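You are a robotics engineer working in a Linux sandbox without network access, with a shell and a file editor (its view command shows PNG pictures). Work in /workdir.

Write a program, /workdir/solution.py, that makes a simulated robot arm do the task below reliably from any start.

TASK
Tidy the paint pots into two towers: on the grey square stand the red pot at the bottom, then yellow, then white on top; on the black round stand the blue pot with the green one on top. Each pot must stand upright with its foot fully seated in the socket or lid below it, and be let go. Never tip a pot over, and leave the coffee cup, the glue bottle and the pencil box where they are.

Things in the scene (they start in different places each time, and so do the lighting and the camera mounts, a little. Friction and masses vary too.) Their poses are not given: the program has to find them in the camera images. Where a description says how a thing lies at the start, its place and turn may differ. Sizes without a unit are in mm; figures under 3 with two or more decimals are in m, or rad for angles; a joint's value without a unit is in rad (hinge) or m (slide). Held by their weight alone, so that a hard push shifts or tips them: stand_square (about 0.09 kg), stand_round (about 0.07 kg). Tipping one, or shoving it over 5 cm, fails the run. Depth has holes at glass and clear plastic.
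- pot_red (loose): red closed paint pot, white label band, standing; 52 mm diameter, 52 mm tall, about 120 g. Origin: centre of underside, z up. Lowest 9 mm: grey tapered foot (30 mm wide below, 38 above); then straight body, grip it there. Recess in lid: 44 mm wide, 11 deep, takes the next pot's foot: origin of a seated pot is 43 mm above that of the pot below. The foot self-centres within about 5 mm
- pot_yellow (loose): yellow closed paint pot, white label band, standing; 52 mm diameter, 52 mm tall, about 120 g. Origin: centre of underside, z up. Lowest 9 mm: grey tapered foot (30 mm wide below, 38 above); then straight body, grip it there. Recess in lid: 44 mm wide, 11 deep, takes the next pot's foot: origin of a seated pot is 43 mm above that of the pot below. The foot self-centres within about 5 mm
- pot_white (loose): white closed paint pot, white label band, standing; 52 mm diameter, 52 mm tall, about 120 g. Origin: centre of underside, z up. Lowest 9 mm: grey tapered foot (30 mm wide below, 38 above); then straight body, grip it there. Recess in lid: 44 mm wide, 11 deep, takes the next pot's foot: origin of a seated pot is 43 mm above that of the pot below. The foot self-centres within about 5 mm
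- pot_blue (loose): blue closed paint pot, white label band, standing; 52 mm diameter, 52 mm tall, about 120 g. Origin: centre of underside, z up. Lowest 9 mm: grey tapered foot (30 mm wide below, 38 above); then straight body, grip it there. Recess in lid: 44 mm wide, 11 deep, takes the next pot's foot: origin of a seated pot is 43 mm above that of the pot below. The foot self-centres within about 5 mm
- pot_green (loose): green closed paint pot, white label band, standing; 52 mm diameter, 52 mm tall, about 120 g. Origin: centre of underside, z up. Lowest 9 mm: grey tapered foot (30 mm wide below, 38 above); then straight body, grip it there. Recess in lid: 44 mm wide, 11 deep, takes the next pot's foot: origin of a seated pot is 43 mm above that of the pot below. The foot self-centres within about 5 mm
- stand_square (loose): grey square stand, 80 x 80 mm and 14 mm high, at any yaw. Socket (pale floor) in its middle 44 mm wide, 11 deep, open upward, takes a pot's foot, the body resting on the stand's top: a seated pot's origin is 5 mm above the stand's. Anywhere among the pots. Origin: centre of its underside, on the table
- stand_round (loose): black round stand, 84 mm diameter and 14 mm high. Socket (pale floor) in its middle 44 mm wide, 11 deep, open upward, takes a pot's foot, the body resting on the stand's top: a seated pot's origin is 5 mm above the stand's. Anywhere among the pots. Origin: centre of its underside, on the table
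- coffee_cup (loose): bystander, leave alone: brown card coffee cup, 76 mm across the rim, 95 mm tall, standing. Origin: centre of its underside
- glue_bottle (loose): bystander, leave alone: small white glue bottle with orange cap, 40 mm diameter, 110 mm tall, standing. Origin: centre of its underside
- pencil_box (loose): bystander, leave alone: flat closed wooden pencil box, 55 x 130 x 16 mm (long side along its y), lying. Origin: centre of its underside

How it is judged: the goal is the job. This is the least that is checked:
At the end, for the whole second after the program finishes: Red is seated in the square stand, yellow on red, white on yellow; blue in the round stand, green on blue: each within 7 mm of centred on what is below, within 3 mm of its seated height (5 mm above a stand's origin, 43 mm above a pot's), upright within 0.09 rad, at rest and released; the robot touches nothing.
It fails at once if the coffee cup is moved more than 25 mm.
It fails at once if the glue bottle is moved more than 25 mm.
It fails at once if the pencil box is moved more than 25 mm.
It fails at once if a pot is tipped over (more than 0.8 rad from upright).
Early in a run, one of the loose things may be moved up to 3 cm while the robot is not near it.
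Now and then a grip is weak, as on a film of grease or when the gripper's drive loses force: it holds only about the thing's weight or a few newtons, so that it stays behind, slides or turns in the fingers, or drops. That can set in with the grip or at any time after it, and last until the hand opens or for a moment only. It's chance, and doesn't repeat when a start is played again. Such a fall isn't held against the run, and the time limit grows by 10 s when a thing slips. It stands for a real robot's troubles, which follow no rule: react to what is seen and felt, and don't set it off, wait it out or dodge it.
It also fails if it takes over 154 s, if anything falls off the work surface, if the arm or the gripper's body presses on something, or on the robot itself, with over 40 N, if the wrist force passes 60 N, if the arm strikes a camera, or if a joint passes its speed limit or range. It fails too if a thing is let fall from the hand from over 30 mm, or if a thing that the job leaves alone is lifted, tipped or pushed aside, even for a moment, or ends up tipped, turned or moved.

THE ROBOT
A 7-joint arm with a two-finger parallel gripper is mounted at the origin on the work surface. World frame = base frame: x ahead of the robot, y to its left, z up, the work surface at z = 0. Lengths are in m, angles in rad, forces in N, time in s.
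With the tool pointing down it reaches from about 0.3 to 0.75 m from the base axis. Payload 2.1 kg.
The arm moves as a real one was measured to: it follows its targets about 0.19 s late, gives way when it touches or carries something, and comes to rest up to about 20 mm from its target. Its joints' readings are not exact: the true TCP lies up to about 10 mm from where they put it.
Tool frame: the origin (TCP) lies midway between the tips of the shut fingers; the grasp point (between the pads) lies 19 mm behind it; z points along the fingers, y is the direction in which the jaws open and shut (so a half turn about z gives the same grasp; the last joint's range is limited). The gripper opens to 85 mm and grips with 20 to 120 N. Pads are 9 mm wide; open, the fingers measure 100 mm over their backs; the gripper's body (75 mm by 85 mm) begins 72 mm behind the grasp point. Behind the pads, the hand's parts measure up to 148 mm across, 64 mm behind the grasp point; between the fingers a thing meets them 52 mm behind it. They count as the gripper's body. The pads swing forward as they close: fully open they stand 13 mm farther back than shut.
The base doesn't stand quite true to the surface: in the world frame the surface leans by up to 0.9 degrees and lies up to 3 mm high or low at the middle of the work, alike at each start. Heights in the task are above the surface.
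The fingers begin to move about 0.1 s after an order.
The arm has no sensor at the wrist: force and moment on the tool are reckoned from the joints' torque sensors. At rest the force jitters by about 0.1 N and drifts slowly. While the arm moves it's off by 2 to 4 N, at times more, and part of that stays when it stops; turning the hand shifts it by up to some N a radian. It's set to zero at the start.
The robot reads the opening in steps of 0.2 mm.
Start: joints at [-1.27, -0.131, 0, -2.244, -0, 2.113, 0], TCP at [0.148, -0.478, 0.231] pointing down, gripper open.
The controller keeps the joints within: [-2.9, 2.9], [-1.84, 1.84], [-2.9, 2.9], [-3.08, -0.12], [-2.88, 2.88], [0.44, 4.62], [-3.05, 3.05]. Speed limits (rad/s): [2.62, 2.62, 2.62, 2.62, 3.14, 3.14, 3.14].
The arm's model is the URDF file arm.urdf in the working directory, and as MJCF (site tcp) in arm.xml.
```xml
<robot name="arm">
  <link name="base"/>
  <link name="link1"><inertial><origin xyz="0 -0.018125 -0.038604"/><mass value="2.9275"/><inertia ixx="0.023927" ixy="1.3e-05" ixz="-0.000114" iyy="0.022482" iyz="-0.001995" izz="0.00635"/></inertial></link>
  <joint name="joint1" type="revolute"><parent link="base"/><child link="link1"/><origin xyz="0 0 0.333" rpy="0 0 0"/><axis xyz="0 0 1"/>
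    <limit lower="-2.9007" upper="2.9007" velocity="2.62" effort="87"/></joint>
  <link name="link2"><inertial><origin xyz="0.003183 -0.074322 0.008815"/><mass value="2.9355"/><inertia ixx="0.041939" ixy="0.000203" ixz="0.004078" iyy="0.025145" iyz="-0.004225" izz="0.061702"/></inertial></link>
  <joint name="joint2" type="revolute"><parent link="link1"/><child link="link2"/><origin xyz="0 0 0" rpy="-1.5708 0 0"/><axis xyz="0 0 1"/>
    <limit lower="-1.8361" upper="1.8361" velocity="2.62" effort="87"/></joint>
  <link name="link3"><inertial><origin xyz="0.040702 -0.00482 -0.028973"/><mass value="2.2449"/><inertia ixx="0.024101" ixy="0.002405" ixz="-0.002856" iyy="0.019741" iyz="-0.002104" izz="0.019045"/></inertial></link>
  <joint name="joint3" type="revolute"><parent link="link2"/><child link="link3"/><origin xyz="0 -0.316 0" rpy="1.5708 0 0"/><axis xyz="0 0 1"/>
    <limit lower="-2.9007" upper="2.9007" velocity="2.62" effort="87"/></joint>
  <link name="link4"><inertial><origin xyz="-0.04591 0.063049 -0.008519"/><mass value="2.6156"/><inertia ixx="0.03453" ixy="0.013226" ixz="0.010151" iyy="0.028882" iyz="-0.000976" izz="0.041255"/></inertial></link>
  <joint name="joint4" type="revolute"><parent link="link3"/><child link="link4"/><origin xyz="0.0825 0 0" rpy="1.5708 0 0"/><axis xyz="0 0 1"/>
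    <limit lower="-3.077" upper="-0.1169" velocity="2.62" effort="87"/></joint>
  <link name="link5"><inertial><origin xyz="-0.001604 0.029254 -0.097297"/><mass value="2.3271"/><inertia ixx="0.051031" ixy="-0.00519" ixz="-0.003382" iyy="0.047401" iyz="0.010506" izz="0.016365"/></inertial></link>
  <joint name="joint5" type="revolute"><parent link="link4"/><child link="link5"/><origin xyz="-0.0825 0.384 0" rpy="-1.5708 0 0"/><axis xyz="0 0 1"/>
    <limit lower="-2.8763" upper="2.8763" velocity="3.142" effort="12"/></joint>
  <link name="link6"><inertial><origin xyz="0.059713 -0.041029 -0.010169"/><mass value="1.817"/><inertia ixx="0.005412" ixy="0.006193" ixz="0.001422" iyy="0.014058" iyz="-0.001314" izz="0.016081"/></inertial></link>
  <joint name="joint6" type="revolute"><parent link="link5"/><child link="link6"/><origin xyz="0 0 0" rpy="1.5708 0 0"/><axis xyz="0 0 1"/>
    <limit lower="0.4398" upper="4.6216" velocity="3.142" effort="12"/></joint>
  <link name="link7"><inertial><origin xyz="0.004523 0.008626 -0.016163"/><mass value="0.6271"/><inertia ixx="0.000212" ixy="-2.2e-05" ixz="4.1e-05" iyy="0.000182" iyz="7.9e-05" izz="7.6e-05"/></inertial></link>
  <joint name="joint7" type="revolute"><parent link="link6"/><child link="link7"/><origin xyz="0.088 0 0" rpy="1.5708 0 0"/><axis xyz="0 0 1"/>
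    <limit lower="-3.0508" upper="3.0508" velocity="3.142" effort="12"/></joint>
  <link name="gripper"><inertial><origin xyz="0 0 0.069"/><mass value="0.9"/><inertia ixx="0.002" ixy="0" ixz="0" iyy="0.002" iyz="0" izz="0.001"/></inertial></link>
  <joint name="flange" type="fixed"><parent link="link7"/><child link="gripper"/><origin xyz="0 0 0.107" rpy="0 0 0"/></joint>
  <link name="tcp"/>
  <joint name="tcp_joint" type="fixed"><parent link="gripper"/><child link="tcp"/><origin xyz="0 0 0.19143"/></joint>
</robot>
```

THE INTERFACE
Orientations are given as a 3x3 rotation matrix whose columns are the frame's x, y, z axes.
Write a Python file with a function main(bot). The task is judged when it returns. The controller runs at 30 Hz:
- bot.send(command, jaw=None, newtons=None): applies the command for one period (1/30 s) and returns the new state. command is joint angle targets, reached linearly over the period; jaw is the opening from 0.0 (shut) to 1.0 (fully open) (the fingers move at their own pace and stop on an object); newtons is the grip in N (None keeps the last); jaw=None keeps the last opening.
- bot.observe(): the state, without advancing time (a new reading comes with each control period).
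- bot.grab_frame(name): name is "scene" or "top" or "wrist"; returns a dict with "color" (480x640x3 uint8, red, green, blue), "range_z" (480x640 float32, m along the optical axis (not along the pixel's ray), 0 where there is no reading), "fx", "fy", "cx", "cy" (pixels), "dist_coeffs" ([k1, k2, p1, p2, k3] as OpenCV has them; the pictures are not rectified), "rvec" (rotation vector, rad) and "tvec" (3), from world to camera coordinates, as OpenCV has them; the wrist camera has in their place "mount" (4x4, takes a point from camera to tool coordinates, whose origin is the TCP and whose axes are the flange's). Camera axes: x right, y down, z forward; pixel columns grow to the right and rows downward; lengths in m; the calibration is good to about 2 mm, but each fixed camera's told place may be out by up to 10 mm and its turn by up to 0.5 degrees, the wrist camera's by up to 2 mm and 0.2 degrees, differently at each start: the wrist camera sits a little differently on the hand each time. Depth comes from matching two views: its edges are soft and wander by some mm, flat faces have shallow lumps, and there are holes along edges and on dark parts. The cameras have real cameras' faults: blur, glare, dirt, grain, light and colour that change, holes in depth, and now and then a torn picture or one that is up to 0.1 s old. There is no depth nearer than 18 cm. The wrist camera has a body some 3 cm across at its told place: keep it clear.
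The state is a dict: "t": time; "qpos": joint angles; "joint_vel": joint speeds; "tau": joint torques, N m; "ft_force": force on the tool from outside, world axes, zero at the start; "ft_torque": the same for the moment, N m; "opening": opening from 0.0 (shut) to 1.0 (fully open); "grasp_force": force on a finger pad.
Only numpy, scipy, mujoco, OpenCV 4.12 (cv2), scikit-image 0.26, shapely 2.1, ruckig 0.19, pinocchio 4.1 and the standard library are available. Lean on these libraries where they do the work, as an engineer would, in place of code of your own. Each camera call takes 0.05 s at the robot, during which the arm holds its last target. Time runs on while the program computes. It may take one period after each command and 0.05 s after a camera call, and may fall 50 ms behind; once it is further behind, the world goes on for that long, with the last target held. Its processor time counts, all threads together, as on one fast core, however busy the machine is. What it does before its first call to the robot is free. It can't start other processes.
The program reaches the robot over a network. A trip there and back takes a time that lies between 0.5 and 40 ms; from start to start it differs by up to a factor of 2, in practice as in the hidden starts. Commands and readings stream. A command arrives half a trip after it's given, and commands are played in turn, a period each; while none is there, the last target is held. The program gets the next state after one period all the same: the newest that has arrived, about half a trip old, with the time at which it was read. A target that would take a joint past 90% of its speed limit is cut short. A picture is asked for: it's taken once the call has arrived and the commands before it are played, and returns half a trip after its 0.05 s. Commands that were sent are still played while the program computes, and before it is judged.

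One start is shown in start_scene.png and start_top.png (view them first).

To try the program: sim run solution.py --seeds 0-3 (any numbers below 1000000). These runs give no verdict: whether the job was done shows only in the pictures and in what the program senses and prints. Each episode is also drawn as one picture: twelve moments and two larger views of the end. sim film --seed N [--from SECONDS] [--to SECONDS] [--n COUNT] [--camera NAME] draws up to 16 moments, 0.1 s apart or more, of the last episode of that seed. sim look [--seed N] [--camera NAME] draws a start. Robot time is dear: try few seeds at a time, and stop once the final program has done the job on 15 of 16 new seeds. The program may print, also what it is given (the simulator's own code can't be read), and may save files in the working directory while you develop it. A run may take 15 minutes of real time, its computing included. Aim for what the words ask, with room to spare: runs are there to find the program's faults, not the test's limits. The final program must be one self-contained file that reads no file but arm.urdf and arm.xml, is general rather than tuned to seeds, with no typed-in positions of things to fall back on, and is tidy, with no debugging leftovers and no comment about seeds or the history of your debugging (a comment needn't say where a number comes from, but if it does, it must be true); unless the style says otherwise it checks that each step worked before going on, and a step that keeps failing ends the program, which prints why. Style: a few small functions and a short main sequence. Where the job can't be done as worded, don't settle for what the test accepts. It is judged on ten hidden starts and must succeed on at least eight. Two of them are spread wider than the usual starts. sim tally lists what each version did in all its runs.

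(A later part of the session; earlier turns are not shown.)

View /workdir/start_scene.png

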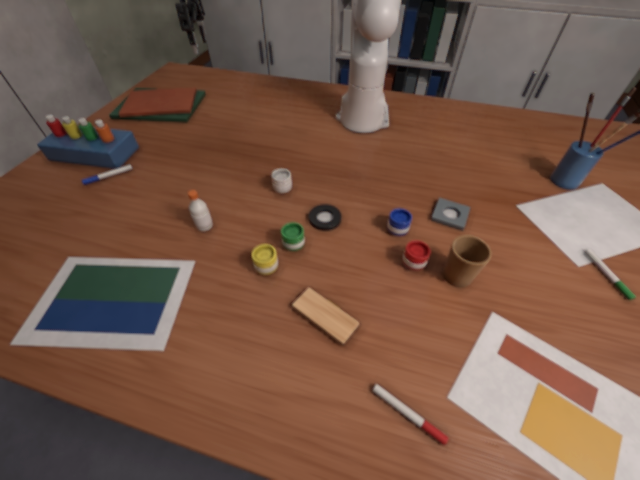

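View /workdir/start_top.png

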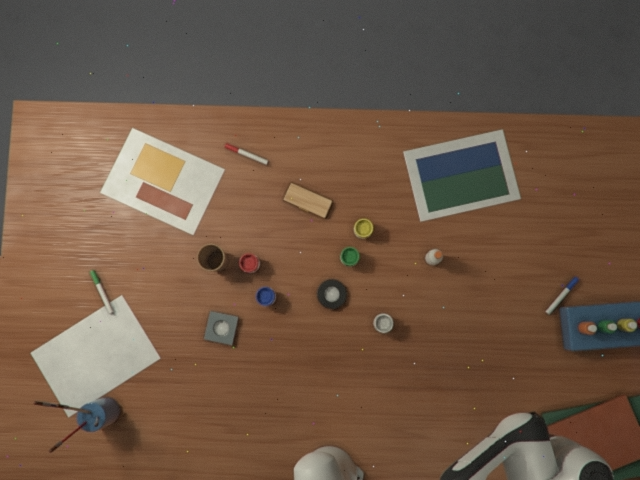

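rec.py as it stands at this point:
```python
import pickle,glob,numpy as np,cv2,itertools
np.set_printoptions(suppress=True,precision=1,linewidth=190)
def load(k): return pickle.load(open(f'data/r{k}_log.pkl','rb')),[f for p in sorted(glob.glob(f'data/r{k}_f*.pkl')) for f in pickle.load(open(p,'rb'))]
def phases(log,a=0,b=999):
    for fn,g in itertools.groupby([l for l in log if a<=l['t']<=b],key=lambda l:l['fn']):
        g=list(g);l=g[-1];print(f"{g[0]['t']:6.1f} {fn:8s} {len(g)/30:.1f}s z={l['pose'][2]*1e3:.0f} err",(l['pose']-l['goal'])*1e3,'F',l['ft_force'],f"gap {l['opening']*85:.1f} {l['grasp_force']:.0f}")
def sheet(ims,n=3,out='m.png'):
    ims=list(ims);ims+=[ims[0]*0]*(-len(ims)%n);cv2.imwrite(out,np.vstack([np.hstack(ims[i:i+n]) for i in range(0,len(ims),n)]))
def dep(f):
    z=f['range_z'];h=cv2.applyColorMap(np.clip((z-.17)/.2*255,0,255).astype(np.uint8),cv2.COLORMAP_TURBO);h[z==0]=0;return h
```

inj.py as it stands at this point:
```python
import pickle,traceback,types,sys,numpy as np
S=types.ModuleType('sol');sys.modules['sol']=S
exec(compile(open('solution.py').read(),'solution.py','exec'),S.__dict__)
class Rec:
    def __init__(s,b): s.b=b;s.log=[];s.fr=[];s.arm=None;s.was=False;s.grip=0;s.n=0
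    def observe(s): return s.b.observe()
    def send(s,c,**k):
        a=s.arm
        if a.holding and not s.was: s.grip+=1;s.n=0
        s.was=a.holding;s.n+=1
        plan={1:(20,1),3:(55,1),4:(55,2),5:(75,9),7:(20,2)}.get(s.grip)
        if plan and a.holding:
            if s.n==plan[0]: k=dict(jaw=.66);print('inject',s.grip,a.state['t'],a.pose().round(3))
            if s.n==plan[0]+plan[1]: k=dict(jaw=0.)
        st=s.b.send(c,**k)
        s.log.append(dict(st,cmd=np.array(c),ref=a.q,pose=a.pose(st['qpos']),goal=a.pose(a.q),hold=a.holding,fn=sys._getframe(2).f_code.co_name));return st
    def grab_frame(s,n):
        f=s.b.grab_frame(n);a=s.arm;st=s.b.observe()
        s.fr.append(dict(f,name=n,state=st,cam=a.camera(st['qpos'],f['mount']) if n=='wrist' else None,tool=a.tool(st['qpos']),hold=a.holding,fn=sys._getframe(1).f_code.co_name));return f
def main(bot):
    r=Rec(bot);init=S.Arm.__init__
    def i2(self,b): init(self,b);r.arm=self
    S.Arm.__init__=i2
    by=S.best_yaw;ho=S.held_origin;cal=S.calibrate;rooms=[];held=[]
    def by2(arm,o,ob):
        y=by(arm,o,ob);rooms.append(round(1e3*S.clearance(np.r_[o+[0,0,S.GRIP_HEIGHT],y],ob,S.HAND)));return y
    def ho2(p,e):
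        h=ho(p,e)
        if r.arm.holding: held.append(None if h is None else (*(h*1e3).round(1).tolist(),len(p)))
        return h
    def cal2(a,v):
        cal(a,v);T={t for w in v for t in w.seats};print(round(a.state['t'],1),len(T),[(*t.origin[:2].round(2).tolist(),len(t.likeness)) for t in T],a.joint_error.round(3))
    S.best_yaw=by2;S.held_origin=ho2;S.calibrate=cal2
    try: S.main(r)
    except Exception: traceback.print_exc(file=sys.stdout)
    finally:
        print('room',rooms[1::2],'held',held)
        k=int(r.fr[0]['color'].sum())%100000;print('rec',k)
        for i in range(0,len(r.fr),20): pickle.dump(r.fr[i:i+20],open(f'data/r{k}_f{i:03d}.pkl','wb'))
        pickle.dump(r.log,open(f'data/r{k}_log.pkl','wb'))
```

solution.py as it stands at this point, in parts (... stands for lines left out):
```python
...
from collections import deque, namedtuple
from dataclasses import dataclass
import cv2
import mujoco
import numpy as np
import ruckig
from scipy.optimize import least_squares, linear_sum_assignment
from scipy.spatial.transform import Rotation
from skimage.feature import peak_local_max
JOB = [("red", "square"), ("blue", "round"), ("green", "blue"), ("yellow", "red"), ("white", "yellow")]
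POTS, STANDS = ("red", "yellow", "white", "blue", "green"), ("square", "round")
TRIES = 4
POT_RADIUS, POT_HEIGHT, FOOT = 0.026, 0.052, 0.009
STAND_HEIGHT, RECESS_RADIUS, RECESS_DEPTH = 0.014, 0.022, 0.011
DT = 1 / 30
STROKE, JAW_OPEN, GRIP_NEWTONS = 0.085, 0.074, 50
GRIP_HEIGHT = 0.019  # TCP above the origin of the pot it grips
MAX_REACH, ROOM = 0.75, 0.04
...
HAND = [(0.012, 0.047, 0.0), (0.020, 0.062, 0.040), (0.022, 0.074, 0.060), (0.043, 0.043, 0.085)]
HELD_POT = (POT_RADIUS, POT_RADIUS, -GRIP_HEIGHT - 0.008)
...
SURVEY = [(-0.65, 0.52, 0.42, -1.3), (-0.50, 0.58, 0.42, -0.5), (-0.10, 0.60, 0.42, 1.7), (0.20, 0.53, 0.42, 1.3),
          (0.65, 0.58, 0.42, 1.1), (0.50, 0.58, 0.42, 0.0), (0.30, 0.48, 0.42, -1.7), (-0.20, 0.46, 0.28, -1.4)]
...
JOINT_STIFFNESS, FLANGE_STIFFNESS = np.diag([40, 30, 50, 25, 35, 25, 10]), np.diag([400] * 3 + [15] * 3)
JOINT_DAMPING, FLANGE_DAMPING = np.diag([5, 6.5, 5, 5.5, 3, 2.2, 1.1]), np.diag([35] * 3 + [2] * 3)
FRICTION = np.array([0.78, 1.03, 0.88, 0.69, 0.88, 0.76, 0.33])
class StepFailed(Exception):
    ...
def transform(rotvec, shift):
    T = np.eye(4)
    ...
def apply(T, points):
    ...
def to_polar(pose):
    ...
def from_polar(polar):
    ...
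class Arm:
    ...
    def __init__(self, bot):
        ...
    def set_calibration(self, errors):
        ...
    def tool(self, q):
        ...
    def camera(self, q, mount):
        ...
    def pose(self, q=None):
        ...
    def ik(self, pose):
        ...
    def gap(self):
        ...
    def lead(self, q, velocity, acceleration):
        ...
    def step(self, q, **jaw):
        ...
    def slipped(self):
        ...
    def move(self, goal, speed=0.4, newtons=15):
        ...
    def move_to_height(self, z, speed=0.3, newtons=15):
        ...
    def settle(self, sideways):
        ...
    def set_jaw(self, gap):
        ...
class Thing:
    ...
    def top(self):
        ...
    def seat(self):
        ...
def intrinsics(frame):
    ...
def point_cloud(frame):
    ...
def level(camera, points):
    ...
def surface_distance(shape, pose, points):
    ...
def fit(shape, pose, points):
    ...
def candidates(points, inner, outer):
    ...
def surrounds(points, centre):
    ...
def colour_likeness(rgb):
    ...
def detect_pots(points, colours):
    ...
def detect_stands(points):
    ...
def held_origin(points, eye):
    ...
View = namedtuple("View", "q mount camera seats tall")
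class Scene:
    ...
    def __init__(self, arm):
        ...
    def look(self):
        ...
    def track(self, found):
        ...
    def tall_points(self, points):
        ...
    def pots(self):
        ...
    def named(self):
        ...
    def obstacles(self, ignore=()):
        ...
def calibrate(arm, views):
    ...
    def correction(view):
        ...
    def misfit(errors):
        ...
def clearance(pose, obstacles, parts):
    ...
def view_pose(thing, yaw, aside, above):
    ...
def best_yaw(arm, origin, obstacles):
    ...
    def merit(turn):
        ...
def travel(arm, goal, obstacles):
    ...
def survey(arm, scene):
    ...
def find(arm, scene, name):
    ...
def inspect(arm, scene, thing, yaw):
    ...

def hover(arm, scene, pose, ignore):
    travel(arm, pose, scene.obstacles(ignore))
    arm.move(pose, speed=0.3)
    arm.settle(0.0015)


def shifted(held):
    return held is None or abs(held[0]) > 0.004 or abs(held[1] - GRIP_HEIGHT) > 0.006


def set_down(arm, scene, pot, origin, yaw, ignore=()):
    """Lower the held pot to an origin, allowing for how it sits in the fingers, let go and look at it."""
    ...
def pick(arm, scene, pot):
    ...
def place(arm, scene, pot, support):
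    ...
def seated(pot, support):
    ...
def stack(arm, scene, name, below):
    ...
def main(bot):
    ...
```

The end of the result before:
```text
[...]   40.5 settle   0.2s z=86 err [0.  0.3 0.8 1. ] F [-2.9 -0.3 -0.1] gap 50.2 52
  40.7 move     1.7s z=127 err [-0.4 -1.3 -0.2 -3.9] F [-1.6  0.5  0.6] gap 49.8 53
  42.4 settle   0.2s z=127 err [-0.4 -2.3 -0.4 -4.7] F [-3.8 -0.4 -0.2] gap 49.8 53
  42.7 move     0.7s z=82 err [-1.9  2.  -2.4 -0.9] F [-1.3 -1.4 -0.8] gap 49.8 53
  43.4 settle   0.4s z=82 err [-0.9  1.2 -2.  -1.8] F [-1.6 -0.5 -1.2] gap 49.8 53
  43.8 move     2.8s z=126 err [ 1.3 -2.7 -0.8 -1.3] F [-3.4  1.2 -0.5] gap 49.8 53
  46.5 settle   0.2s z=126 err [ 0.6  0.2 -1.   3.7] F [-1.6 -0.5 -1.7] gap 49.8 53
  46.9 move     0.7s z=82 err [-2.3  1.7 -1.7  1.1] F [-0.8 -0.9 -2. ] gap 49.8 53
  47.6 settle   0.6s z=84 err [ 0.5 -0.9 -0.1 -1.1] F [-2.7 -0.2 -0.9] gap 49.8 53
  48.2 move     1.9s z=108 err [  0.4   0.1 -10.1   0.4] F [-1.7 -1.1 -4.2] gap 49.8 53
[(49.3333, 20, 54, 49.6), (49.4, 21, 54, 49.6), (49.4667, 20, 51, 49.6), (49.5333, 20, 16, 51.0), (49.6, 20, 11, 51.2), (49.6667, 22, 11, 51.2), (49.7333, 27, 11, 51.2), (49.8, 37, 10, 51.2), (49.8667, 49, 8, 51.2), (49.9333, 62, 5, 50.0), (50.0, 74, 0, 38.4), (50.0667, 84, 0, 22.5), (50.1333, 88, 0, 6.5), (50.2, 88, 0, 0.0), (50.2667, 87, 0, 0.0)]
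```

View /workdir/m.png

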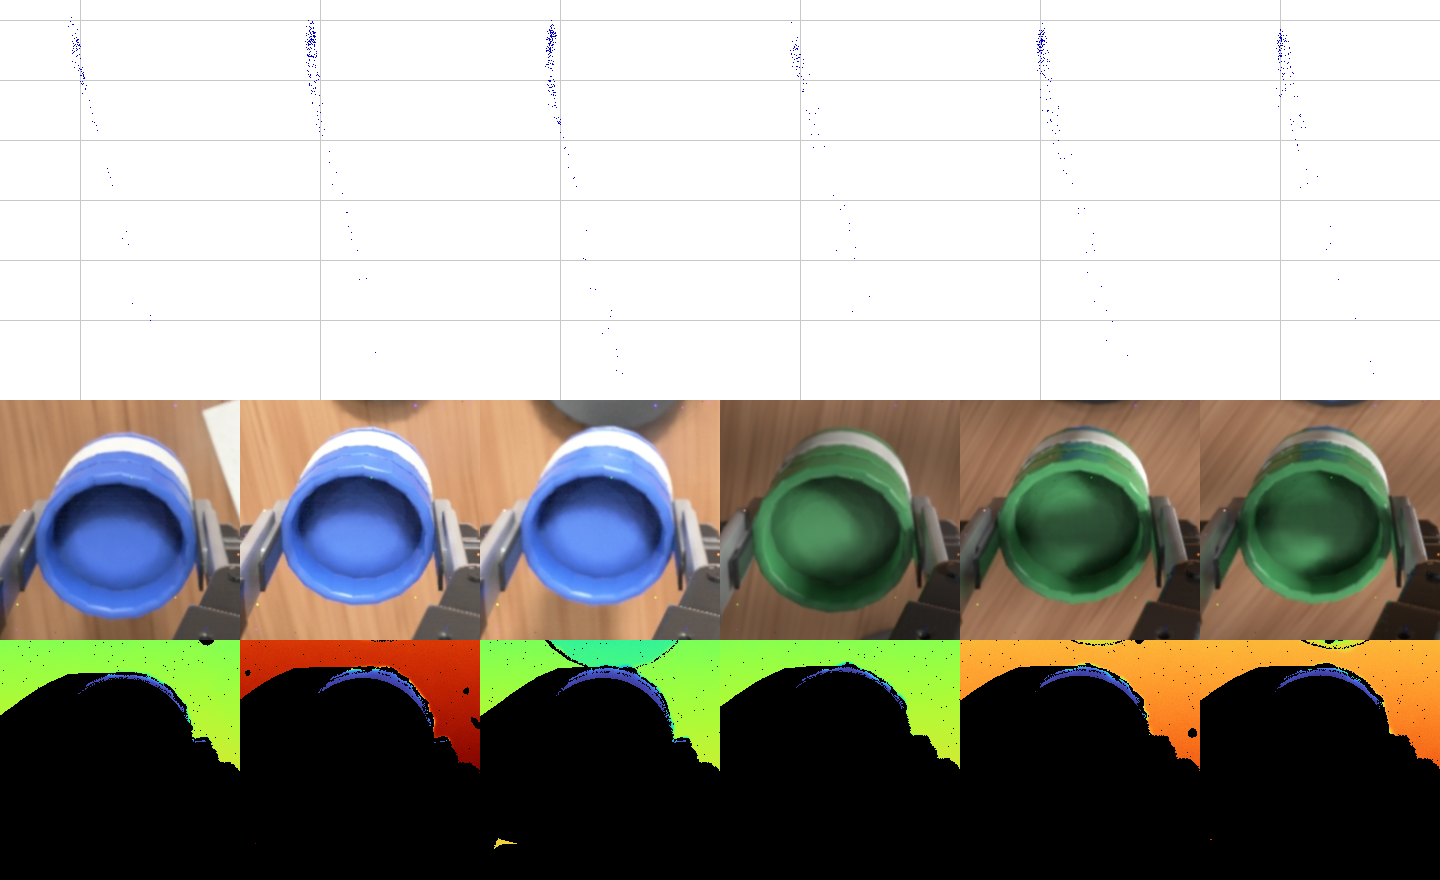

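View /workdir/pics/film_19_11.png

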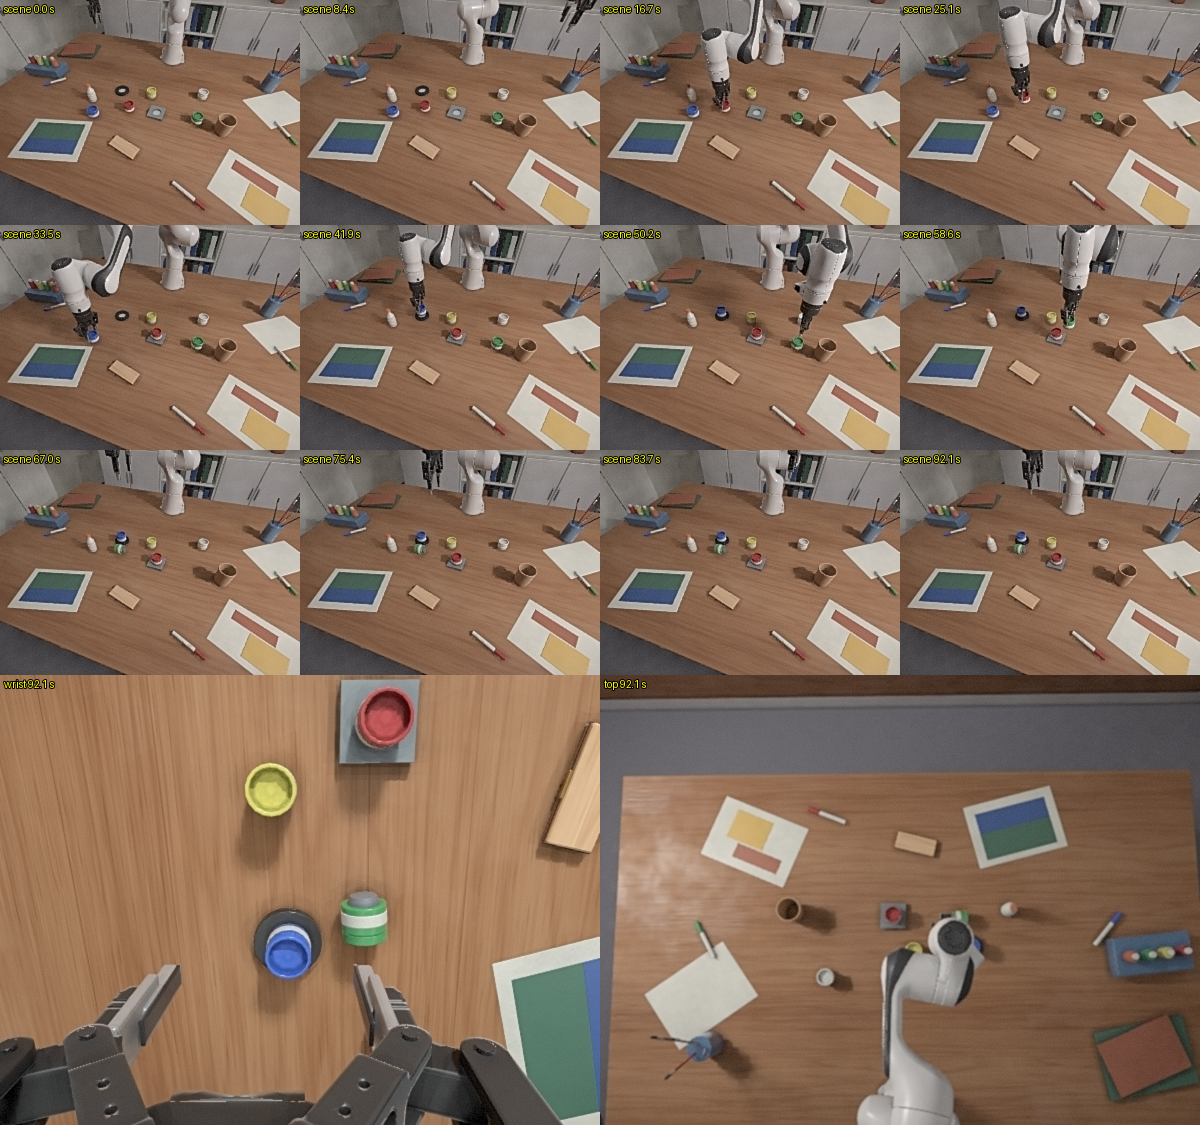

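```bash
cd /workdir; python - <<'E'
s=open('solution.py').read()
def between(a,b,new):
    global s
    i=s.index(a);j=s.index(b,i) if b else len(s)
    s=s[:i]+new+s[j:]
between('def shifted',None,'''def turned(held):
    return held is None or abs(held[0]) > 0.004


def set_down(arm, scene, pot, origin, ignore=()):
    """Lower the held pot to an origin, or until it rests if it has slid down the fingers. Let go and look at it."""
    ahead, below = (0, GRIP_HEIGHT) if scene.held is None else scene.held
    yaw = best_yaw(arm, origin, scene.obstacles(ignore))
    xy = origin[:2] - ahead * np.array([np.cos(yaw), np.sin(yaw)])
    hover(arm, scene, np.r_[xy, origin[2] + max(below, GRIP_HEIGHT) + FOOT + 0.012, yaw], ignore)
    try:
        arm.move_to_height(origin[2] + GRIP_HEIGHT - 0.002, speed=0.025, newtons=7)
    except StepFailed:
        arm.move_to_height(arm.pose()[2])
    arm.settle(0.003)
    pot.origin = origin
    scene.things.append(pot)
    arm.set_jaw(JAW_OPEN)
    arm.move_to_height(pot.top + 0.07)
    inspect(arm, scene, pot, yaw)


def put_back(arm, scene, pot):
    set_down(arm, scene, pot, pot.origin)
    raise StepFailed("the pot shifted in the fingers")


def pick(arm, scene, pot):
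    inspect(arm, scene, pot, best_yaw(arm, pot.origin, scene.obstacles([pot])))
    yaw = best_yaw(arm, pot.origin, scene.obstacles([pot]))
    hover(arm, scene, np.r_[pot.origin[:2], pot.top + 0.01, yaw], [pot])
    arm.move_to_height(pot.origin[2] + GRIP_HEIGHT, speed=0.08, newtons=10)
    arm.settle(0.0012)
    arm.set_jaw(0)
    arm.holding = True
    scene.things.remove(pot)
    arm.move_to_height(pot.origin[2] + 0.085)
    scene.look()
    if turned(scene.held) or scene.held[1] > GRIP_HEIGHT + 0.005:
        put_back(arm, scene, pot)


def place(arm, scene, pot, support):
    inspect(arm, scene, support, best_yaw(arm, support.seat, scene.obstacles([support])))
    if turned(scene.held):
        put_back(arm, scene, pot)
    set_down(arm, scene, pot, support.seat, [support])
    if not seated(pot, support):
        raise StepFailed("the pot is not seated")


def seated(pot, support):
    off = pot.origin - support.seat
    return np.hypot(*off[:2]) < 0.007 and abs(off[2]) < 0.0025 and pot.tilt < 0.07


def back_off(arm):
    arm.holding = arm.holding and not arm.slipped()
    arm.move_to_height(arm.pose()[2] + 0.03)
    if not arm.holding:
        arm.set_jaw(JAW_OPEN)


def stack(arm, scene, name, below):
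    """Seat one pot on its support, trying again when a step fails."""
    for attempt in range(TRIES):
        try:
            if attempt:
                back_off(arm)
            support = find(arm, scene, below)
            if not arm.holding:
                pot = find(arm, scene, name)
                if not seated(pot, support):
                    pick(arm, scene, pot)
            if arm.holding:
                place(arm, scene, pot, support)
            off = 1000 * (pot.origin - support.seat)
            print(f"{name} on {below}: {np.hypot(*off[:2]):.1f} mm off centre, {off[2]:+.1f} mm in height")
            return
        except StepFailed as why:
            print(f"{name} on {below}, at {arm.state['t']:.1f} s: {why}")
    raise StepFailed(f"{name} could not be seated on {below} in {TRIES} tries")


def main(bot):
    arm = Arm(bot)
    scene = Scene(arm)
    try:
        arm.step(arm.q, jaw=JAW_OPEN / STROKE)
        survey(arm, scene)
        calibrate(arm, scene.views)
        for name, below in JOB:
            stack(arm, scene, name, below)
        print("All five pots are seated.")
    except StepFailed as why:
        print(f"Giving up: {why}.")
''')
s=s.replace("TRIES = 4","TRIES = 5")
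open('solution.py','w').write(s)
s=open('inj.py').read().replace("{1:(20,1),3:(55,1),4:(55,2),5:(75,9),7:(20,2)}","{1:(22,1),3:(55,1),4:(55,1),5:(45,1)}")
open('inj.py','w').write(s)
from rec import *
for p in glob.glob('data/r*_log.pkl'):
    log=pickle.load(open(p,'rb'));m=0
    for fn,g in itertools.groupby(log,key=lambda l:l['fn']):
        g=list(g);F=np.array([l['ft_force'][2] for l in g])
        if fn=='move' and len(F)>4 and min(l['pose'][2] for l in g)>.115: m=max(m,np.min([F[:-2],F[1:-1],F[2:]],0).max()-F.min())
    print(round(m,1),end=' ')
E
rm data/r*_f*; sim run inj.py --seeds 12-13
```

```text
4.7 5.3 4.6 6.3 3.6 6.3 6.4 4.6 4.2 5.6 5.6 5.3 6.2 4.4 seed 12: ran (73.33 s, 1.62 s of it while the program computed)
  peaks (forces smoothed over 0.04 s; joint_speed as a share of its limit): {'wrist_N': 8.24, 'joint_speed': 0.6}
  printed:
    13.0 7 [(0.49, 0.34, 2), (0.66, 0.05, 4), (0.4, 0.2, 5), (0.36, -0.24, 3), (0.52, 0.1, 4), (0.62, -0.23, 2), (0.54, -0.09, 3)] [ 0.     0.008 -0.003 -0.004  0.019 -0.007  0.02 ]
    inject 1 18.2833 [ 0.492  0.337  0.085 -0.799]
    red on square: 1.3 mm off centre, -0.2 mm in height
    blue on round: 0.6 mm off centre, +0.2 mm in height
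    inject 3 41.775 [ 0.54  -0.093  0.128 -1.37 ]
    green on blue: 2.2 mm off centre, +0.2 mm in height
    inject 4 52.9833 [ 0.393  0.201  0.167 -0.627]
    yellow on red: 1.8 mm off centre, +0.2 mm in height
    inject 5 65.2417 [ 0.365 -0.235  0.142 -1.575]
    white on yellow: 1.7 mm off centre, +0.2 mm in height
    All five pots are seated.
    room [18, 64, 82, 90, 95, 84, 84, 76, 160, 79] held [(-0.4, 20.4, 137), (-0.4, 19.0, 128), (0.8, 17.2, 100), (0.8, 18.6, 106), (-0.6, 19.5, 74), (0.1, 21.8, 169), (-0.0, 18.8, 47), (-1.4, 21.4, 152), (-0.5, 18.0, 70), (-0.8, 20.8, 143)]
    rec 19903
seed 13: ran (74.79 s, 1.49 s of it while the program computed)
  peaks (forces smoothed over 0.04 s; joint_speed as a share of its limit): {'wrist_N': 10.91, 'joint_speed': 0.56}
  printed:
    12.9 7 [(0.4, 0.32, 2), (0.42, -0.11, 2), (0.59, 0.1, 4), (0.47, -0.23, 2), (0.46, -0.02, 3), (0.6, 0.29, 4), (0.72, -0.07, 4)] [ 0.     0.008 -0.003 -0.005  0.019 -0.006  0.019]
    inject 1 17.6333 [ 0.453 -0.018  0.085 -1.543]
    red on square: 0.9 mm off centre, -0.2 mm in height
    blue on round: 1.3 mm off centre, +0.1 mm in height
    inject 3 43.1333 [ 0.717 -0.072  0.128 -1.2  ]
    green on blue: 2.1 mm off centre, -0.0 mm in height
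    inject 4 55.65 [ 0.422 -0.107  0.148 -1.252]
    yellow on red: 2.2 mm off centre, -0.1 mm in height
    inject 5 67.475 [ 0.588  0.099  0.133 -0.733]
    white on yellow: 2.0 mm off centre, -0.1 mm in height
    All five pots are seated.
    room [42, 67, 41, 123, 137, 147, 168, 89, 48, 92] held [(-0.4, 20.8, 205), (-0.4, 20.7, 198), (-0.6, 18.3, 110), (-1.0, 16.9, 106), (-0.8, 19.0, 104), (0.6, 21.7, 213), (-1.6, 20.1, 180), (-1.2, 23.9, 259), (-0.6, 17.9, 108), (-1.0, 20.3, 178)]
    rec 96074
seed 12 drawn, picture: /workdir/pics/film_21_12.png
seed 13 drawn, picture: /workdir/pics/film_21_13.png
2 run
```

```bash
cd /workdir; rm data/r*_f*; cat solution.py; awk 'length>120' solution.py
```

```text
"""Stack five paint pots into two towers, guided by the wrist camera.

A survey from above finds the things and calibrates the arm against the table. From then on all poses are in the
table's frame: z = 0 is its surface. A hand pose is (x, y, z, yaw) of the TCP, with the tool pointing straight down.
"""
from collections import deque, namedtuple
from dataclasses import dataclass

import cv2
import mujoco
import numpy as np
import ruckig
from scipy.optimize import least_squares, linear_sum_assignment
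from scipy.spatial.transform import Rotation
from skimage.feature import peak_local_max

JOB = [("red", "square"), ("blue", "round"), ("green", "blue"), ("yellow", "red"), ("white", "yellow")]
POTS, STANDS = ("red", "yellow", "white", "blue", "green"), ("square", "round")
TRIES = 5

POT_RADIUS, POT_HEIGHT, FOOT = 0.026, 0.052, 0.009
STAND_HEIGHT, RECESS_RADIUS, RECESS_DEPTH = 0.014, 0.022, 0.011

DT = 1 / 30
STROKE, JAW_OPEN, GRIP_NEWTONS = 0.085, 0.074, 50
GRIP_HEIGHT = 0.019  # TCP above the origin of the pot it grips
MAX_REACH, ROOM = 0.75, 0.04
# Boxes around the hand's parts: half sizes along tool x and y, and height of the underside above the TCP.
HAND = [(0.012, 0.047, 0.0), (0.020, 0.062, 0.040), (0.022, 0.074, 0.060), (0.043, 0.043, 0.085)]
HELD_POT = (POT_RADIUS, POT_RADIUS, -GRIP_HEIGHT - 0.008)
# Survey poses: azimuth, radius, height, and the hand's turn from the radial direction.
SURVEY = [(-0.65, 0.52, 0.42, -1.3), (-0.50, 0.58, 0.42, -0.5), (-0.10, 0.60, 0.42, 1.7), (0.20, 0.53, 0.42, 1.3),
          (0.65, 0.58, 0.42, 1.1), (0.50, 0.58, 0.42, 0.0), (0.30, 0.48, 0.42, -1.7), (-0.20, 0.46, 0.28, -1.4)]

# The arm's own controller and friction, as fitted to logged motion: per joint, and per axis of the flange.
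JOINT_STIFFNESS, FLANGE_STIFFNESS = np.diag([40, 30, 50, 25, 35, 25, 10]), np.diag([400] * 3 + [15] * 3)
JOINT_DAMPING, FLANGE_DAMPING = np.diag([5, 6.5, 5, 5.5, 3, 2.2, 1.1]), np.diag([35] * 3 + [2] * 3)
FRICTION = np.array([0.78, 1.03, 0.88, 0.69, 0.88, 0.76, 0.33])


class StepFailed(Exception):
    """A step did not have the effect it should."""


def transform(rotvec, shift):
    T = np.eye(4)
    T[:3, :3], T[:3, 3] = Rotation.from_rotvec(rotvec).as_matrix(), shift
    return T


def apply(T, points):
    return points @ T[:3, :3].T + T[:3, 3]


def to_polar(pose):
    azimuth = np.arctan2(pose[1], pose[0])
    return np.array([azimuth, np.hypot(pose[0], pose[1]), pose[2], pose[3] - azimuth])


def from_polar(polar):
    azimuth, radius, z, turn = polar
    return np.array([radius * np.cos(azimuth), radius * np.sin(azimuth), z, azimuth + turn])


# ---------------------------------------------------------------- arm

class Arm:
    """Calibrated kinematics, and joint tracking that makes up for the arm's friction and sag."""

    def __init__(self, bot):
        self.model = mujoco.MjModel.from_xml_path("arm.xml")
        self.data = mujoco.MjData(self.model)
        self.model.opt.gravity[:] = 0
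        self.bot, self.state = bot, bot.observe()
        self.q = np.array(self.state["qpos"])
        self.recent = deque([self.q] * 4, maxlen=4)  # targets sent; the readings answer to the oldest two
        self.velocity, self.direction, self.bias = np.zeros((3, 7))
        self.holding = False
        self.set_calibration(np.zeros(15))

    def set_calibration(self, errors):
        """errors: readings of joints 2 to 7, the base's lean (2) and height, the camera's turn (3) and shift (3)."""
        self.joint_error = np.r_[0, errors[:6]]
        self.base = transform([*errors[6:8], 0], [0, 0, errors[8]])
        self.mount_error = transform(errors[9:12], errors[12:15])

    def tool(self, q):
        self.data.qpos[:] = q + self.joint_error
        mujoco.mj_kinematics(self.model, self.data)
        T = np.eye(4)
        T[:3, :3], T[:3, 3] = self.data.site_xmat[0].reshape(3, 3), self.data.site_xpos[0]
        return self.base @ T

    def camera(self, q, mount):
        return self.tool(q) @ mount @ self.mount_error

    def pose(self, q=None):
        """The hand's pose at joints q, by default the measured ones."""
        T = self.tool(self.state["qpos"] if q is None else q)
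        azimuth = np.arctan2(T[1, 3], T[0, 3])
        turn = np.angle(complex(T[0, 0], T[1, 0]) * np.exp(-1j * azimuth))
        return np.r_[T[:3, 3], azimuth + turn]

    def ik(self, pose):
        """Joints for a pose, near the present ones; joint 3 stays put."""
        goal = Rotation.from_euler("xz", [np.pi, pose[3]]).as_matrix()
        q, free, jac = self.q.copy(), [0, 1, 3, 4, 5, 6], np.zeros((6, 7))
        middle, span = self.model.jnt_range.mean(axis=1), np.ptp(self.model.jnt_range, axis=1) / 2
        for _ in range(20):
            T = self.tool(q)
            error = np.r_[pose[:3] - T[:3, 3], Rotation.from_matrix(goal @ T[:3, :3].T).as_rotvec()]
            if np.abs(error).max() < 2e-5 and np.all(np.abs(q - middle) < span - 0.02):
                return q
            mujoco.mj_comPos(self.model, self.data)
            mujoco.mj_jacSite(self.model, self.data, jac[:3], jac[3:], 0)
            q[free] += np.linalg.solve(jac[:, free], error)
        raise StepFailed(f"{pose.round(3)} is out of reach")

    def gap(self):
        return self.state["opening"] * STROKE

    def lead(self, q, velocity, acceleration):
        """How far a command must run ahead of q for the arm to follow this motion."""
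        data, jac = self.data, np.zeros((6, 7))
        data.qpos[:], data.qvel[:], data.qacc[:] = q, velocity, acceleration
        mujoco.mj_inverse(self.model, data)
        mujoco.mj_jacBody(self.model, data, jac[:3], jac[3:], self.model.body("gripper").id)
        drag = (JOINT_DAMPING + jac.T @ FLANGE_DAMPING @ jac) @ velocity + 0.7 * FRICTION * self.direction
        return np.linalg.solve(JOINT_STIFFNESS + jac.T @ FLANGE_STIFFNESS @ jac, data.qfrc_inverse + drag)

    def step(self, q, **jaw):
        """Track q for one period."""
        error = (self.recent[0] + self.recent[1]) / 2 - self.state["qpos"]
        velocity = (q - self.q) / DT
        self.bias = np.clip(self.bias + DT * np.clip(error, -0.01, 0.01), -0.05, 0.05)
        self.direction = np.clip(self.direction + (q - self.q) / 0.002 + 0.15 * np.clip(error / 0.002, -1, 1), -1, 1)
        command = q + self.lead(q, velocity, (velocity - self.velocity) / DT) + self.bias + 0.5 * error
        self.q, self.velocity = q, velocity
        self.recent.append(q)
        self.state = self.bot.send(command, **jaw)

    def slipped(self):
        return self.holding and abs(self.gap() - 2 * POT_RADIUS) > 0.008

    def move(self, goal, speed=0.4, newtons=15):
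        """Go along a line in polar coordinates. Brake and fail if the pot slips out or something pushes back."""
        move, trajectory = ruckig.InputParameter(4), ruckig.Trajectory(4)
        move.current_position, move.target_position = to_polar(self.pose(self.q)), to_polar(goal)
        move.max_velocity = [2 * speed, speed, speed, 1.7]
        move.max_acceleration = [2.0, 1.0, 1.0, 4.0]
        move.max_jerk = [10.0, 5.0, 5.0, 20.0]
        move.synchronization = ruckig.Synchronization.Phase
        ruckig.Ruckig(4).calculate(move, trajectory)
        t, rate, trouble = 0, 1, None
        free, push = self.state["ft_force"][2], deque([0], maxlen=3)
        while t < trajectory.duration and rate > 0:
            t += rate * DT
            self.step(self.ik(from_polar(trajectory.at_time(t)[0])))
            push.append(self.state["ft_force"][2] - free)
            if self.slipped():
                trouble = "the pot slipped out of the fingers"
            elif min(push) > newtons:
                trouble = "the hand met something"
            if trouble:
                rate -= 0.01 + 0.06 / speed
        if trouble:
            self.step(self.q)
            raise StepFailed(trouble)

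    def move_to_height(self, z, speed=0.3, newtons=15):
        x, y, _, yaw = self.pose(self.q)
        self.move(np.array([x, y, z, yaw]), speed, newtons)

    def settle(self, sideways):
        """Wait, for a limited time, until the TCP is nearly still and this near to the vertical through its target."""
        trail = deque(maxlen=4)
        for _ in range(40):
            self.step(self.q)
            trail.append(self.pose()[:3] - self.pose(self.q)[:3])
            if len(trail) == 4 and np.hypot(*trail[-1][:2]) < sideways and np.ptp(trail, axis=0).max() < 0.0006:
                return

    def set_jaw(self, gap):
        """Order a gap between the pads and wait until the fingers stop."""
        self.holding = False
        gaps = deque(maxlen=4)
        for i in range(60):
            self.step(self.q, jaw=gap / STROKE, newtons=GRIP_NEWTONS)
            gaps.append(self.gap())
            if i > 8 and np.ptp(gaps) < 0.0003:
                return


# ---------------------------------------------------------------- vision

@dataclass(eq=False)
class Thing:
    kind: str  # "pot" or "stand"
    origin: np.ndarray
    tilt: float
    likeness: list  # for each sighting, how well it suits each of its kind's names

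    @property
    def top(self):
        return self.origin[2] + (POT_HEIGHT if self.kind == "pot" else STAND_HEIGHT)

    @property
    def seat(self):
        """Where the origin of a pot seated on this thing lies."""
        return np.r_[self.origin[:2], self.top - FOOT]


def intrinsics(frame):
    return np.array([[frame["fx"], 0, frame["cx"]], [0, frame["fy"], frame["cy"]], [0, 0, 1]])


def point_cloud(frame):
    """Points in camera coordinates and their colours, for every other row and column."""
    v, u = (2 * i for i in np.nonzero(frame["range_z"][::2, ::2]))
    rays = cv2.undistortPoints(np.c_[u, v].astype(np.float32)[:, None], intrinsics(frame), frame["dist_coeffs"])[:, 0]
    return np.c_[rays, np.ones(len(u))] * frame["range_z"][v, u, None], frame["color"][v, u]


def level(camera, points):
    """The camera pose, corrected so that the table it sees is the plane z = 0."""
    sample = apply(camera, points[::10])
    design = np.c_[sample[:, :2] - camera[:2, 3], np.ones(len(sample))]
    plane = np.zeros(3)
    for band in (0.03, 0.012, 0.005, 0.0025, 0.0025):
        flat = np.abs(design @ plane - sample[:, 2]) < band
        plane = np.linalg.lstsq(design[flat], sample[flat, 2], rcond=None)[0]
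    foot = np.r_[camera[:2, 3], 0]
    return transform([-plane[1], plane[0], 0], foot) @ transform([0, 0, 0], -foot - [0, 0, plane[2]]) @ camera


def surface_distance(shape, pose, points):
    """Signed distance of points from a pot (x, y, z, two leans), a square (x, y, yaw) or a round (x, y)."""
    if shape == "pot":
        x, y, z = ((points - pose[:3] - [0, 0, POT_HEIGHT]) @ Rotation.from_rotvec([*pose[3:], 0]).as_matrix()).T
        side = np.hypot(x, y) - POT_RADIUS
    elif shape == "square":
        x, y, z = ((points - [*pose[:2], STAND_HEIGHT]) @ Rotation.from_rotvec([0, 0, pose[2]]).as_matrix()).T
        side = np.maximum(abs(x), abs(y)) - 0.040
    else:
        x, y, z = (points - [*pose, STAND_HEIGHT]).T
        side = np.hypot(x, y) - 0.042
    recess = np.minimum(RECESS_RADIUS - np.hypot(x, y), z + RECESS_DEPTH)
    return np.minimum(points[:, 2], np.maximum(np.maximum(side, z), recess))


def fit(shape, pose, points):
    """The pose that fits the points best, and the share of them that then lie on the surface."""
    points = points[::max(1, len(points) // 1000)]
    for scale in (0.003, 0.001):
        result = least_squares(lambda p: surface_distance(shape, p, points), pose, loss="cauchy", f_scale=scale,
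                               x_scale="jac", max_nfev=15, ftol=1e-4)
        pose = result.x
    return pose, np.mean(np.abs(result.fun) < 0.002)


def candidates(points, inner, outer):
    """Places (x, y) where the points, seen from above, fill most of a ring with these radii."""
    cell, cells = 0.004, 450
    grid = np.zeros((cells, cells), np.float32)
    grid[tuple(np.clip(points[:, :2] / cell + cells / 2, 0, cells - 1).astype(int).T)] = 1
    radius = np.hypot(*np.mgrid[-12:13, -12:13]) * cell
    ring = ((radius >= inner) & (radius <= outer)).astype(np.float32)
    filled = cv2.GaussianBlur(cv2.filter2D(grid, -1, ring / ring.sum()), (0, 0), 1)
    return (peak_local_max(filled, min_distance=8, threshold_abs=0.4) + 0.5 - cells / 2) * cell


def surrounds(points, centre):
    """Whether the points lie on nearly all sides of the centre."""
    angles = np.arctan2(*(points[:, :2] - centre[:2]).T)
    return np.count_nonzero(np.histogram(angles, 12, (-np.pi, np.pi))[0] >= 2) >= 10


def colour_likeness(rgb):
    r, g, b = rgb / rgb.max()
    return {"red": r - max(g, b), "green": g - max(r, b), "blue": b - max(r, g), "yellow": min(r, g) - b,
            "white": 0.3 - np.ptp([r, g, b])}


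def detect_pots(points, colours):
    raised = points[:, 2] > 0.025
    points, colours = points[raised], colours[raised]
    for xy in candidates(points, 0, POT_RADIUS):
        near = np.linalg.norm(points[:, :2] - xy, axis=1) < POT_RADIUS + 0.014
        top = np.percentile(points[near, 2], 92)
        near &= points[:, 2] > top - 0.035
        pose, share = fit("pot", np.r_[xy, top - POT_HEIGHT, 0, 0], points[near])
        lid = near & (points[:, 2] > top - 0.014)
        if share > 0.75 and surrounds(points[lid], pose):
            yield Thing("pot", pose[:3], np.hypot(*pose[3:]), [colour_likeness(np.median(colours[lid], axis=0))])


def detect_stands(points):
    points = points[points[:, 2] < 0.02]
    deck = points[np.abs(points[:, 2] - STAND_HEIGHT) < 0.004]
    for xy in candidates(deck, RECESS_RADIUS + 0.002, 0.040):
        near = points[np.linalg.norm(points[:, :2] - xy, axis=1) < 0.058]
        square = max((fit("square", np.r_[xy, yaw], near) for yaw in (0, 0.52, 1.05)), key=lambda f: f[1])
        disc = fit("round", xy, near)
        pose, share = max(square, disc, key=lambda f: f[1])
        rim = deck[np.linalg.norm(deck[:, :2] - pose[:2], axis=1) < 0.040]
        if share > 0.8 and surrounds(rim, pose):
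            yield Thing("stand", np.r_[pose[:2], 0], 0, [{"square": square[1], "round": disc[1]}])


def held_origin(points, eye):
    """Tool x and z of the held pot's underside, from tool-frame points on its lower wall; None if there are none."""
    points = points[np.abs(points[:, 1]) < 0.018]
    axis = points[:, 0] + np.sqrt(POT_RADIUS ** 2 - points[:, 1] ** 2)
    (x, _, z), axis = points[axis < 0.012].T, axis[axis < 0.012]
    if len(z) < 12:
        return None
    centre = np.median(axis[z < np.percentile(z, 5) + 0.004])
    # Depth smears from the wall's lower edge towards the table, so follow each ray back to the wall.
    on_wall = z - (axis - centre) * (z - eye[2]) / (x - eye[0])
    return np.array([centre, np.percentile(on_wall[axis < centre + 0.003], 97) + FOOT])


# One wrist picture: the joints and the told mount, then the levelled camera pose and what was placed with it.
View = namedtuple("View", "q mount camera seats tall")


class Scene:
    """What is known of the table: the pots and stands, and points on anything else that is tall."""

    def __init__(self, arm):
        self.arm, self.things, self.views = arm, [], []
        self.held = None

    def look(self):
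        """Update the scene from a wrist picture, and return the things seen in it."""
        self.arm.settle(0.01)
        frame = self.arm.bot.grab_frame("wrist")
        q = self.arm.bot.observe()["qpos"]
        points, colours = point_cloud(frame)
        in_tool = apply(frame["mount"] @ self.arm.mount_error, points)
        in_hand = (np.linalg.norm(in_tool[:, :2], axis=1) < 0.045) & (in_tool[:, 2] < 0.042)
        self.held = held_origin(in_tool[in_hand], frame["mount"][:3, 3])
        camera = level(self.arm.camera(q, frame["mount"]), points)
        points = apply(camera, points)
        radius = np.linalg.norm(points[:, :2], axis=1)
        keep = ~in_hand & (radius > 0.22) & (radius < 0.85) & (points[:, 2] > -0.01) & (points[:, 2] < 0.17)
        points, colours = points[keep], colours[keep]
        seen = [self.track(thing) for thing in [*detect_pots(points, colours), *detect_stands(points)]]
        self.views.append(View(q, frame["mount"], camera, {t: t.seat for t in seen}, self.tall_points(points)))
        return seen

    def track(self, found):
        """Merge a detection into the known thing at about that place, or else add it."""
        close = [t for t in self.things if t.kind == found.kind and abs(t.top - found.top) < 0.03
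                 and np.linalg.norm(t.origin[:2] - found.origin[:2]) < 0.045]
        if not close:
            self.things.append(found)
            return found
        thing = min(close, key=lambda t: np.linalg.norm(t.origin - found.origin))
        thing.origin, thing.tilt = found.origin, found.tilt
        thing.likeness += found.likeness
        return thing

    def tall_points(self, points):
        """The points, thinned out, on whatever is taller than a pot and is not a tower."""
        points = points[points[:, 2] > POT_HEIGHT + 0.01]
        for pot in self.pots():
            points = points[np.linalg.norm(points[:, :2] - pot.origin[:2], axis=1) > POT_RADIUS + 0.008]
        voxels, counts = np.unique(np.round(points / 0.005), axis=0, return_counts=True)
        return voxels[counts >= 3] * 0.005

    def pots(self):
        return [t for t in self.things if t.kind == "pot"]

    def named(self):
        names = POTS + STANDS
        scores = np.array([[np.median([s.get(name, -9) for s in t.likeness]) for t in self.things] for name in names])
        pairs = zip(*linear_sum_assignment(scores, maximize=True))
        return {names[i]: self.things[j] for i, j in pairs if scores[i, j] > -0.15}

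    def obstacles(self, ignore=()):
        """Tops (x, y, z) of columns that the hand must keep out of."""
        angles = np.linspace(0, 2 * np.pi, 16, endpoint=False)
        rim = POT_RADIUS * np.c_[np.cos(angles), np.sin(angles), np.zeros(16)]
        pots = [rim + [*t.origin[:2], t.top] for t in self.pots() if t not in ignore]
        return np.unique(np.vstack([view.tall for view in self.views] + pots), axis=0)


def calibrate(arm, views):
    """Choose the arm's errors so that all views agree on the table and on where the things are."""
    usual = np.r_[[0.02] * 6, 0.015, 0.015, 0.003, [0.002] * 3, [0.0015] * 3]

    def correction(view):
        return arm.camera(view.q, view.mount) @ np.linalg.inv(view.camera)

    def misfit(errors):
        arm.set_calibration(errors * usual)
        table, places = [], {}
        for view in views:
            fix = correction(view)
            table += [*fix[:2, 2] / 0.001, (apply(fix, view.camera[:3, 3]) - view.camera[:3, 3])[2] / 0.0005]
            for thing, seat in view.seats.items():
                places.setdefault(thing, []).append(apply(fix, seat)[:2])
        scatter = [np.ravel(p - np.mean(p, axis=0)) / 0.0007 for p in places.values()]
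        return np.concatenate([errors, table, *scatter])

    rough = least_squares(misfit, np.zeros(15), loss="soft_l1", max_nfev=10).x
    arm.set_calibration(least_squares(misfit, rough, loss="cauchy", f_scale=2, max_nfev=10).x * usual)
    for view in views:
        view.tall[:] = apply(correction(view), view.tall)
        for thing, seat in view.seats.items():
            thing.origin[:2] = apply(correction(view), seat)[:2]


# ---------------------------------------------------------------- planning

def clearance(pose, obstacles, parts):
    """Least room between the hand's parts and the obstacles. Room above counts double, as heights don't change."""
    x, y, z = ((obstacles - pose[:3]) @ Rotation.from_rotvec([0, 0, pose[3]]).as_matrix()).T
    return min(np.maximum(np.hypot(np.maximum(abs(x) - hx, 0), np.maximum(abs(y) - hy, 0)), 2 * (under - z))
               .min(initial=1) for hx, hy, under in parts)


def view_pose(thing, yaw, aside, above):
    return np.r_[thing.origin[:2] + aside * np.array([np.cos(yaw), np.sin(yaw)]), thing.top + above, yaw]


def best_yaw(arm, origin, obstacles):
    """The yaw at which the hand has most room around a pot at this origin; of roomy ones, the least turn."""
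    azimuth, radius, _, _ = to_polar(np.r_[origin, 0])
    now = to_polar(arm.pose())[3]

    def merit(turn):
        room = clearance(np.r_[origin + [0, 0, GRIP_HEIGHT], azimuth + turn], obstacles, HAND)
        overreach = max(0, radius + 0.055 * np.cos(turn) - MAX_REACH)
        return min(room, ROOM) - 0.002 * abs(turn - now) - 0.001 * abs(turn) - overreach

    return azimuth + max(np.linspace(-2, 2, 41), key=merit)


def travel(arm, goal, obstacles):
    """Rise, cross over whatever lies on the way, and come down as near to the goal as there is room."""
    parts = HAND + [HELD_POT] * arm.holding
    route = [from_polar(p) for p in np.linspace(to_polar(arm.pose(arm.q)), to_polar(goal), 30)]
    z = goal[2]
    while min(clearance(np.r_[p[:2], z, p[3]], obstacles, parts) for p in route) < ROOM:
        z += 0.01
    if z > arm.pose()[2] + 0.005:
        arm.move_to_height(z)
    arm.move(np.r_[goal[:2], z, goal[3]])


# ---------------------------------------------------------------- the job

def survey(arm, scene):
    arm.move_to_height(max(arm.pose(arm.q)[2], 0.2))
    for polar in SURVEY:
        arm.move(from_polar(polar), speed=0.55)
        scene.look()


def find(arm, scene, name):
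    """The thing of this name; if it has gone missing, look around here and then over the whole table."""
    if name not in scene.named():
        arm.move_to_height(0.28)
        scene.look()
    if name not in scene.named():
        survey(arm, scene)
    if name not in scene.named():
        raise StepFailed(f"{name} is nowhere to be seen standing")
    return scene.named()[name]


def inspect(arm, scene, thing, yaw):
    """Measure a thing from close above; with a pot in hand, from a little to the side."""
    for above in (0.07, 0.11, 0.17):
        travel(arm, view_pose(thing, yaw, 0.05 if arm.holding else 0.01, above), scene.obstacles())
        if thing in scene.look():
            return
    scene.things.remove(thing)
    raise StepFailed(f"a {thing.kind} is not where it was")


def hover(arm, scene, pose, ignore):
    travel(arm, pose, scene.obstacles(ignore))
    arm.move(pose, speed=0.3)
    arm.settle(0.0015)


def turned(held):
    return held is None or abs(held[0]) > 0.004


def set_down(arm, scene, pot, origin, ignore=()):
    """Lower the held pot to an origin, or until it rests if it has slid down the fingers. Let go and look at it."""
    ahead, below = (0, GRIP_HEIGHT) if scene.held is None else scene.held
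    yaw = best_yaw(arm, origin, scene.obstacles(ignore))
    xy = origin[:2] - ahead * np.array([np.cos(yaw), np.sin(yaw)])
    hover(arm, scene, np.r_[xy, origin[2] + max(below, GRIP_HEIGHT) + FOOT + 0.012, yaw], ignore)
    try:
        arm.move_to_height(origin[2] + GRIP_HEIGHT - 0.002, speed=0.025, newtons=7)
    except StepFailed:
        arm.move_to_height(arm.pose()[2])
    arm.settle(0.003)
    pot.origin = origin
    scene.things.append(pot)
    arm.set_jaw(JAW_OPEN)
    arm.move_to_height(pot.top + 0.07)
    inspect(arm, scene, pot, yaw)


def put_back(arm, scene, pot):
    set_down(arm, scene, pot, pot.origin)
    raise StepFailed("the pot shifted in the fingers")


def pick(arm, scene, pot):
    inspect(arm, scene, pot, best_yaw(arm, pot.origin, scene.obstacles([pot])))
    yaw = best_yaw(arm, pot.origin, scene.obstacles([pot]))
    hover(arm, scene, np.r_[pot.origin[:2], pot.top + 0.01, yaw], [pot])
    arm.move_to_height(pot.origin[2] + GRIP_HEIGHT, speed=0.08, newtons=10)
    arm.settle(0.0012)
    arm.set_jaw(0)
    arm.holding = True
    scene.things.remove(pot)
    arm.move_to_height(pot.origin[2] + 0.085)
    scene.look()
    if turned(scene.held) or scene.held[1] > GRIP_HEIGHT + 0.005:
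        put_back(arm, scene, pot)


def place(arm, scene, pot, support):
    inspect(arm, scene, support, best_yaw(arm, support.seat, scene.obstacles([support])))
    if turned(scene.held):
        put_back(arm, scene, pot)
    set_down(arm, scene, pot, support.seat, [support])
    if not seated(pot, support):
        raise StepFailed("the pot is not seated")


def seated(pot, support):
    off = pot.origin - support.seat
    return np.hypot(*off[:2]) < 0.007 and abs(off[2]) < 0.0025 and pot.tilt < 0.07


def back_off(arm):
    arm.holding = arm.holding and not arm.slipped()
    arm.move_to_height(arm.pose()[2] + 0.03)
    if not arm.holding:
        arm.set_jaw(JAW_OPEN)


def stack(arm, scene, name, below):
    """Seat one pot on its support, trying again when a step fails."""
    for attempt in range(TRIES):
        try:
            if attempt:
                back_off(arm)
            support = find(arm, scene, below)
            if not arm.holding:
                pot = find(arm, scene, name)
                if not seated(pot, support):
                    pick(arm, scene, pot)
            if arm.holding:
                place(arm, scene, pot, support)
            off = 1000 * (pot.origin - support.seat)
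            print(f"{name} on {below}: {np.hypot(*off[:2]):.1f} mm off centre, {off[2]:+.1f} mm in height")
            return
        except StepFailed as why:
            print(f"{name} on {below}, at {arm.state['t']:.1f} s: {why}")
    raise StepFailed(f"{name} could not be seated on {below} in {TRIES} tries")


def main(bot):
    arm = Arm(bot)
    scene = Scene(arm)
    try:
        arm.step(arm.q, jaw=JAW_OPEN / STROKE)
        survey(arm, scene)
        calibrate(arm, scene.views)
        for name, below in JOB:
            stack(arm, scene, name, below)
        print("All five pots are seated.")
    except StepFailed as why:
        print(f"Giving up: {why}.")
```

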